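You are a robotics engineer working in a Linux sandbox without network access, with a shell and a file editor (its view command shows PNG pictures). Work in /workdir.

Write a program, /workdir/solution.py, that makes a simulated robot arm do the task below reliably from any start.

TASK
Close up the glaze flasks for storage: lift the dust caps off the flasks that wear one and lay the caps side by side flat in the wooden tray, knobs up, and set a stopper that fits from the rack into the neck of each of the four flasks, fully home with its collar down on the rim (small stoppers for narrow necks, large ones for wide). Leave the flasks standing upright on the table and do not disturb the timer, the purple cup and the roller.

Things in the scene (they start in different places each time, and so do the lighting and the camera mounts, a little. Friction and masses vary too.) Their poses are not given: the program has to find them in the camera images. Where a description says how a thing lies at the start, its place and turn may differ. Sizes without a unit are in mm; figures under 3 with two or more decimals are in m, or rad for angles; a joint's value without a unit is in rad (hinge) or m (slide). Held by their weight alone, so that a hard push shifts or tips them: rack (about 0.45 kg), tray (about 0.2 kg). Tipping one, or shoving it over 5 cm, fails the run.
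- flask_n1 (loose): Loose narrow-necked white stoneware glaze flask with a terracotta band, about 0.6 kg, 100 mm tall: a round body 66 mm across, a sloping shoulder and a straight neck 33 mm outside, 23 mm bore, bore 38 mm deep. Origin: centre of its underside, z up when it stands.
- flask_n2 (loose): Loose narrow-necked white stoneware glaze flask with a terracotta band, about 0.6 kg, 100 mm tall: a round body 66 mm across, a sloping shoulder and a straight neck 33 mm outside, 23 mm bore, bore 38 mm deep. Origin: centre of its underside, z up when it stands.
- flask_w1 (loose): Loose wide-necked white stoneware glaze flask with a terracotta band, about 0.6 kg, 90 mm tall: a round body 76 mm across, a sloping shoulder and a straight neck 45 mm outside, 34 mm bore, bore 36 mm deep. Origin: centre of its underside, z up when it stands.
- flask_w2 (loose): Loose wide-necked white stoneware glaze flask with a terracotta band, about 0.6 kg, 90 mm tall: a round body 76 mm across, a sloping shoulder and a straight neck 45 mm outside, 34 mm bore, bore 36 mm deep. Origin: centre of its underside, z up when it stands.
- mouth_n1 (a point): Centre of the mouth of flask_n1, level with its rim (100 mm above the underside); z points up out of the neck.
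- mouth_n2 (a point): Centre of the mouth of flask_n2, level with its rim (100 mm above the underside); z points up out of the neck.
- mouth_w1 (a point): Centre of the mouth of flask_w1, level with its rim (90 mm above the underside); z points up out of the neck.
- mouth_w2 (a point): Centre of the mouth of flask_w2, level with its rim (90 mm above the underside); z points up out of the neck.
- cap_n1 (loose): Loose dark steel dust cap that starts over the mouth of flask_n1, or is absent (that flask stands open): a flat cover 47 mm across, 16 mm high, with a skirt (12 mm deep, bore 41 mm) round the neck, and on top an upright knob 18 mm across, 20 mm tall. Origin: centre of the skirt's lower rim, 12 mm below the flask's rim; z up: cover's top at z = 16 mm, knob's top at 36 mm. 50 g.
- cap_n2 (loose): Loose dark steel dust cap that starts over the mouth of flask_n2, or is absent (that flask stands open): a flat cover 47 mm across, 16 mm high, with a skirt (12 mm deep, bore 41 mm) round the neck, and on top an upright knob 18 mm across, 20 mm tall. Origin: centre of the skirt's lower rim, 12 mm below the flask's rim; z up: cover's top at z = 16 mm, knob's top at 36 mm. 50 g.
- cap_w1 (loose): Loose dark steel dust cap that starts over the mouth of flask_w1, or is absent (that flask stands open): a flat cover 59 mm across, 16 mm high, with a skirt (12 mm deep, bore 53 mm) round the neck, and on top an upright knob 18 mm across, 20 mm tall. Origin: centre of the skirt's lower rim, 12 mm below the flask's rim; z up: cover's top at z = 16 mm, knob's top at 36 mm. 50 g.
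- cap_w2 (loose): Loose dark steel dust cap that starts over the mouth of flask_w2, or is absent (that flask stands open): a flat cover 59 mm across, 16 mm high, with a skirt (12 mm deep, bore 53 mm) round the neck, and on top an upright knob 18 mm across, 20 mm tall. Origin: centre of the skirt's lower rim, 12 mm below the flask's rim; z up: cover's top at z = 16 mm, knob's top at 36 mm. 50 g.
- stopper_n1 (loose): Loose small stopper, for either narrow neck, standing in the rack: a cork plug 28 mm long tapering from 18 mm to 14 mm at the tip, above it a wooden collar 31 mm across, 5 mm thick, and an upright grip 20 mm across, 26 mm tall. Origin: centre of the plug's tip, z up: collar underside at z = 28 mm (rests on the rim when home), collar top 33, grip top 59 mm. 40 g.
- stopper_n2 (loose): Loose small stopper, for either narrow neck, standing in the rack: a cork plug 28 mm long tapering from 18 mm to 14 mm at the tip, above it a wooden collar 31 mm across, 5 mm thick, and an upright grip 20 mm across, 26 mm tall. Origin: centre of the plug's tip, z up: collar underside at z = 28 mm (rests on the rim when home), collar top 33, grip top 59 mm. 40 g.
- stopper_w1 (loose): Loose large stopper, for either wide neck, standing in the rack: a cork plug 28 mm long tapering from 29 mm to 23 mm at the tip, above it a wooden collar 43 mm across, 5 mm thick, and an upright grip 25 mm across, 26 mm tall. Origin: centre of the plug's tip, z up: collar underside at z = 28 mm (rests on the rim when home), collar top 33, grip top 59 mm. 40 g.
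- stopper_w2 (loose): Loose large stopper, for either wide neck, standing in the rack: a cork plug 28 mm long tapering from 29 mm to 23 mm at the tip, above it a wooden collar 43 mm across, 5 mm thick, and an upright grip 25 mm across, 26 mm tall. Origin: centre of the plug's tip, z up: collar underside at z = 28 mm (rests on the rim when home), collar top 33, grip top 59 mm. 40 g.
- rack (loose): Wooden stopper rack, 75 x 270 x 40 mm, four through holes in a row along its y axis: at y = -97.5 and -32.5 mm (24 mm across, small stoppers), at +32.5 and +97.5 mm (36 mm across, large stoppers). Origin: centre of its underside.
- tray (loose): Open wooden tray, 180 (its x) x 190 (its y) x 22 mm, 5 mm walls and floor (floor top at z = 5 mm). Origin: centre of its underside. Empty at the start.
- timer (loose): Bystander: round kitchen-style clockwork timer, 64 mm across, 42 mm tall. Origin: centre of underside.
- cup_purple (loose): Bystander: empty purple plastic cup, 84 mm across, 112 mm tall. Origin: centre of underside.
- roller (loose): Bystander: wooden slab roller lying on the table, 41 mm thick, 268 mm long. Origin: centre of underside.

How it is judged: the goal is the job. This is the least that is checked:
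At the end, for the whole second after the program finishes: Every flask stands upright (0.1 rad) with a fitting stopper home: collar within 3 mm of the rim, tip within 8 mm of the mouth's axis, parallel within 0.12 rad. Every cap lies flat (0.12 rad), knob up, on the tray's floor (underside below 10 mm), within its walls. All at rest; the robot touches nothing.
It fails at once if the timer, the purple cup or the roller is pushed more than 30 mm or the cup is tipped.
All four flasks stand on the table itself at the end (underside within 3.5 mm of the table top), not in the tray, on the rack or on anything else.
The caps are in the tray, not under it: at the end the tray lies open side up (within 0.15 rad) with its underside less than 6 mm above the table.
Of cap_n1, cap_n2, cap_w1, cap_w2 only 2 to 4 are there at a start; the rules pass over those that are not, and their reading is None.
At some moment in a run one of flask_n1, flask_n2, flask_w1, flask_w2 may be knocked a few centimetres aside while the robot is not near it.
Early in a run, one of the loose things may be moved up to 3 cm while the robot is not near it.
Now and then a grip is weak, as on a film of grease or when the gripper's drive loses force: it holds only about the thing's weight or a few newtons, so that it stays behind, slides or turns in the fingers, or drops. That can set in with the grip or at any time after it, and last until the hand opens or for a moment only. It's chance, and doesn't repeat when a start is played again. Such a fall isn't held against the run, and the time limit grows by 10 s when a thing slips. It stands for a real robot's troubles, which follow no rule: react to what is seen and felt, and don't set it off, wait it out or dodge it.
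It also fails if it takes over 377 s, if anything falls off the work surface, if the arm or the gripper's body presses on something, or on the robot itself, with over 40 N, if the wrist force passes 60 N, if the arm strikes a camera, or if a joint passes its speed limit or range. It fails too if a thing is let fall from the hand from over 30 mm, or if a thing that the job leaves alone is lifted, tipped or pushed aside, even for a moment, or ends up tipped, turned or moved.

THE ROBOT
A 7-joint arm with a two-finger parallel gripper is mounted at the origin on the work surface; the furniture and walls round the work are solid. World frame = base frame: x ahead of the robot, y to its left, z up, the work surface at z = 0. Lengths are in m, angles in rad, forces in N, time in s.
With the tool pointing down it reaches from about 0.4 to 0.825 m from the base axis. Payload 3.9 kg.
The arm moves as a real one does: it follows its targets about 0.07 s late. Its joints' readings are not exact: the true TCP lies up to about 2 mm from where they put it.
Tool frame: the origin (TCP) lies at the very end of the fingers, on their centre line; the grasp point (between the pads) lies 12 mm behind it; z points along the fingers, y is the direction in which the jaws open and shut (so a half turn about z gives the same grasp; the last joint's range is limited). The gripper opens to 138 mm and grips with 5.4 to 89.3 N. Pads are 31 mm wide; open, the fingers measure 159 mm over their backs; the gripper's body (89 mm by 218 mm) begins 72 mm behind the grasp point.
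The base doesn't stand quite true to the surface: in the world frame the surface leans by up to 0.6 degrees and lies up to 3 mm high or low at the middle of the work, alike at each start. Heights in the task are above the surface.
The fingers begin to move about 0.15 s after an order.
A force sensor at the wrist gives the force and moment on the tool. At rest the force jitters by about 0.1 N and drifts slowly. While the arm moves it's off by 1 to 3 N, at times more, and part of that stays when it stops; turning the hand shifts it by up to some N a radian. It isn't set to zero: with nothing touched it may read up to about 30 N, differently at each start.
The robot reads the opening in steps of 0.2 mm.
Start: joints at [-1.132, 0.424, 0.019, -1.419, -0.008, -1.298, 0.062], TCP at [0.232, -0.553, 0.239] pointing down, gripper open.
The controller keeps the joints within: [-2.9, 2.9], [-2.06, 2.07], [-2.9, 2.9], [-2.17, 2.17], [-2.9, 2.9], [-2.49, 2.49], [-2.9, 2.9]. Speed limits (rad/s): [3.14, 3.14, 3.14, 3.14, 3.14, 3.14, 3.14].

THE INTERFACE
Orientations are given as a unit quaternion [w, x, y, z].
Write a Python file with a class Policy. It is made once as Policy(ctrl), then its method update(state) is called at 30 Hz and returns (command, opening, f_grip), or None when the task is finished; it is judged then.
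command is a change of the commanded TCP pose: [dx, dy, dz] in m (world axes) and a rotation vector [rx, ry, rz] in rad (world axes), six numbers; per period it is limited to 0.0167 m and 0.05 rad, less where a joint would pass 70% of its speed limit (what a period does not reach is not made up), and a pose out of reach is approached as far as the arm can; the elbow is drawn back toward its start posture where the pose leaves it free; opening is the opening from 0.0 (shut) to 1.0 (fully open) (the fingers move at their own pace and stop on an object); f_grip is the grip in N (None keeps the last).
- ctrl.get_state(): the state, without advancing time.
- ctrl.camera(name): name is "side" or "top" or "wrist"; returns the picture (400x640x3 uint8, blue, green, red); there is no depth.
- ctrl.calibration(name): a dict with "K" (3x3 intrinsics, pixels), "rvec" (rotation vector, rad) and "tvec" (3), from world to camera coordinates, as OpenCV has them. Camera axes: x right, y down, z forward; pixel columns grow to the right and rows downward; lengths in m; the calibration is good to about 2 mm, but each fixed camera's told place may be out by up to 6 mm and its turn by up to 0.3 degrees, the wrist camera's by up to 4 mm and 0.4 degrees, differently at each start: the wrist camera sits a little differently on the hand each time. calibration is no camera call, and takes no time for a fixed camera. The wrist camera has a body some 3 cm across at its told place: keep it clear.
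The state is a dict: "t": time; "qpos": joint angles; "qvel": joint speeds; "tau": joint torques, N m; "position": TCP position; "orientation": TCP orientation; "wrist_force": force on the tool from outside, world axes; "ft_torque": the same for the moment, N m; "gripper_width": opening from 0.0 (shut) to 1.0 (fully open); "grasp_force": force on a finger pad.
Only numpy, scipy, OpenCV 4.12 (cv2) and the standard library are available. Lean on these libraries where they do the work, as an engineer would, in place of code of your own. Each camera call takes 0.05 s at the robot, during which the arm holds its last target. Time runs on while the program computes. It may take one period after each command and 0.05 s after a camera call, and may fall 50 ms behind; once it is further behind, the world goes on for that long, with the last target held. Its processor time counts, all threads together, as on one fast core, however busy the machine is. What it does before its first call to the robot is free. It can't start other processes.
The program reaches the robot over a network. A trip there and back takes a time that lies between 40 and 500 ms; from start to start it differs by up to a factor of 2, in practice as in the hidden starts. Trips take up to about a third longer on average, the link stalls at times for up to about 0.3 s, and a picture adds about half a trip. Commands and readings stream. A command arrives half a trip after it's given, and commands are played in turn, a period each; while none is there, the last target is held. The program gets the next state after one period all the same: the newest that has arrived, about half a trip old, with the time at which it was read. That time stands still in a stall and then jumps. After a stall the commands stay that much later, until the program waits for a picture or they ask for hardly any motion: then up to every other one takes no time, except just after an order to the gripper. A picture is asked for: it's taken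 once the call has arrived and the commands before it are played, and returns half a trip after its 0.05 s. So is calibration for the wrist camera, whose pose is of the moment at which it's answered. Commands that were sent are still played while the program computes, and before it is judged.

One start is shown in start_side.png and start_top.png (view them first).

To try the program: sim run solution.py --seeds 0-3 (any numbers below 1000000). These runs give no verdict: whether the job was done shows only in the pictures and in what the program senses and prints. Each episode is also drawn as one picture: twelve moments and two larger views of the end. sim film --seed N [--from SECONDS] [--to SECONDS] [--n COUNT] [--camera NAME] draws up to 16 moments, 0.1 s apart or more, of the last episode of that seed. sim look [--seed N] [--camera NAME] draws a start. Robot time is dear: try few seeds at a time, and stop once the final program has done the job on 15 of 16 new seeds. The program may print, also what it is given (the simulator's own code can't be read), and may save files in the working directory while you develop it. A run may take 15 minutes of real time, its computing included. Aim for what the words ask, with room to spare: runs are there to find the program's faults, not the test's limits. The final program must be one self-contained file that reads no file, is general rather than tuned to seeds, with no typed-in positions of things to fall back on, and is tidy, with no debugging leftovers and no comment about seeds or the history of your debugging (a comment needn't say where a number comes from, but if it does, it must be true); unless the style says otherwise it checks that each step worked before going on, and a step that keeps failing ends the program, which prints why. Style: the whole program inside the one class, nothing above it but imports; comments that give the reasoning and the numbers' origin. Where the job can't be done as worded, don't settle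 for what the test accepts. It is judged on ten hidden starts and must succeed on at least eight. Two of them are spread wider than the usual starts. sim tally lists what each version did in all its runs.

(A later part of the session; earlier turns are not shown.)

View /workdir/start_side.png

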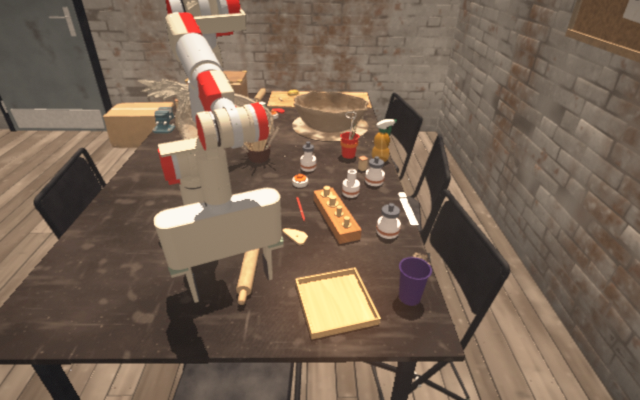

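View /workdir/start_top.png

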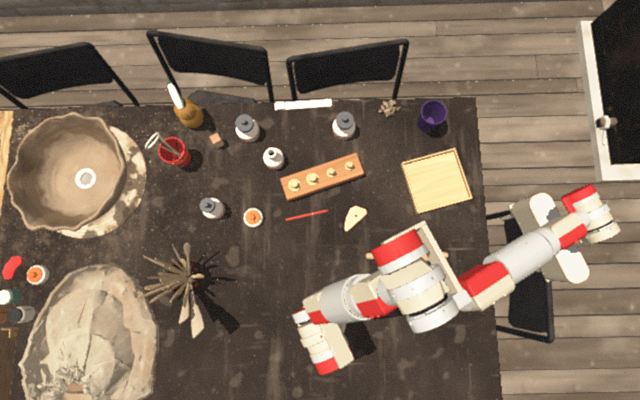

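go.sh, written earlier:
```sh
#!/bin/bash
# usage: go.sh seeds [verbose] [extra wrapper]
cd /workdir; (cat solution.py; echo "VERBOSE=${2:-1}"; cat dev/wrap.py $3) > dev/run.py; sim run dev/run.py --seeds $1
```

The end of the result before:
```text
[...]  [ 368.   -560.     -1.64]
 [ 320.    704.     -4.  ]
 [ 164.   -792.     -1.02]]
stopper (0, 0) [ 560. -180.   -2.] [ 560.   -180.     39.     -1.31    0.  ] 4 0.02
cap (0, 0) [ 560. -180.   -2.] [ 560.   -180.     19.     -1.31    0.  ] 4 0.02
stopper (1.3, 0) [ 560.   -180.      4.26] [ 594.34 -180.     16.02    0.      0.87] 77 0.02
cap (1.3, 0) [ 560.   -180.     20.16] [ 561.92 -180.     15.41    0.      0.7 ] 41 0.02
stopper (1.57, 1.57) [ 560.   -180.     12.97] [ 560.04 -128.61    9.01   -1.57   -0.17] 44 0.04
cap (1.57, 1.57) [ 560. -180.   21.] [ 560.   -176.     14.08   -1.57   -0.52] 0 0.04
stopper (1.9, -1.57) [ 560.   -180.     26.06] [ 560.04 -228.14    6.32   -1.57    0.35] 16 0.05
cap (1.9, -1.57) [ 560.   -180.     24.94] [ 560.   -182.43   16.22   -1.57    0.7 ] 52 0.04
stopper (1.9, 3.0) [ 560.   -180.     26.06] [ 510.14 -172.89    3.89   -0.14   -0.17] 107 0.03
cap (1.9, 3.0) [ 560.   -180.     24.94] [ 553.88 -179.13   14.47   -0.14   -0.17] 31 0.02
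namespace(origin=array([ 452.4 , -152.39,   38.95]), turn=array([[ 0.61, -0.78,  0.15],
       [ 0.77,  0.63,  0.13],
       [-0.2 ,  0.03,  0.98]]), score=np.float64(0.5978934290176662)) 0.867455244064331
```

```bash
cd /workdir; rm data/r_*; time dev/go.sh 0-3 1
```

```text
seed 0: ran (312.22 s, 15.15 s of it while the program computed)
  peaks (forces smoothed over 0.04 s; joint_speed as a share of its limit): {'wrist_N': 14.91, 'joint_speed': 0.72}
  printed:
      26.5 [6] flasks: narrow capped, narrow capped, wide capped, wide capped
      48.0 [11] a narrow cap is in its place
    data/r_21619840.pkl
      70.9 [16] a narrow cap is in its place
      98.4 [21] a wide cap is in its place
     117.8 [26] a wide cap is in its place
     126.9 [29] a narrow flask has been moved
     149.2 [33] a wide stopper is in its place
     172.8 [38] a wide stopper is in its place
     193.5 [43] a narrow stopper is in its place
     218.1 [48] a narrow stopper is in its place
     310.3 [72] giving up: cannot find the fallen wide stopper
seed 1: ran (197.03 s, 12.54 s of it while the program computed)
  peaks (forces smoothed over 0.04 s; joint_speed as a share of its limit): {'wrist_N': 25.75, 'joint_speed': 0.73}
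  printed:
      20.6 [4] flasks: narrow open, wide open, narrow capped, wide capped
      43.6 [9] a narrow cap is in its place
    data/r_21619184.pkl
      73.3 [14] a wide cap is in its place
      85.6 [17] a wide flask has been moved
      97.3 [20] a wide stopper is in its place
     121.0 [25] the wide stopper is not yet in its place: looking for it
     195.3 [43] giving up: cannot find the fallen wide stopper
seed 2: ran (14.99 s, 0.68 s of it while the program computed)
  peaks (forces smoothed over 0.04 s; joint_speed as a share of its limit): {'wrist_N': 3.27, 'joint_speed': 0.31}
  printed:
      13.3 [2] giving up: cannot find the tray and the rack
    data/r_21610253.pkl
seed 3: ran (175.27 s, 12.12 s of it while the program computed)
  peaks (forces smoothed over 0.04 s; joint_speed as a share of its limit): {'wrist_N': 12.51, 'joint_speed': 0.41}
  printed:
      19.0 [4] flasks: wide open, wide open, narrow capped, narrow capped
      38.3 [9] a narrow cap is in its place
      57.4 [14] a narrow cap is in its place
    data/r_21618579.pkl
      86.0 [21] a wide flask has been moved
      89.2 [22] the wide stopper is not yet in its place: looking for it
     173.1 [40] giving up: cannot find the fallen wide stopper
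seed 0 drawn, picture: /workdir/pics/film_9_0.png
seed 1 drawn, picture: /workdir/pics/film_9_1.png
seed 2 drawn, picture: /workdir/pics/film_9_2.png
seed 3 drawn, picture: /workdir/pics/film_9_3.png
4 run

real	9m47.471s
user	0m0.041s
sys	0m0.012s
```

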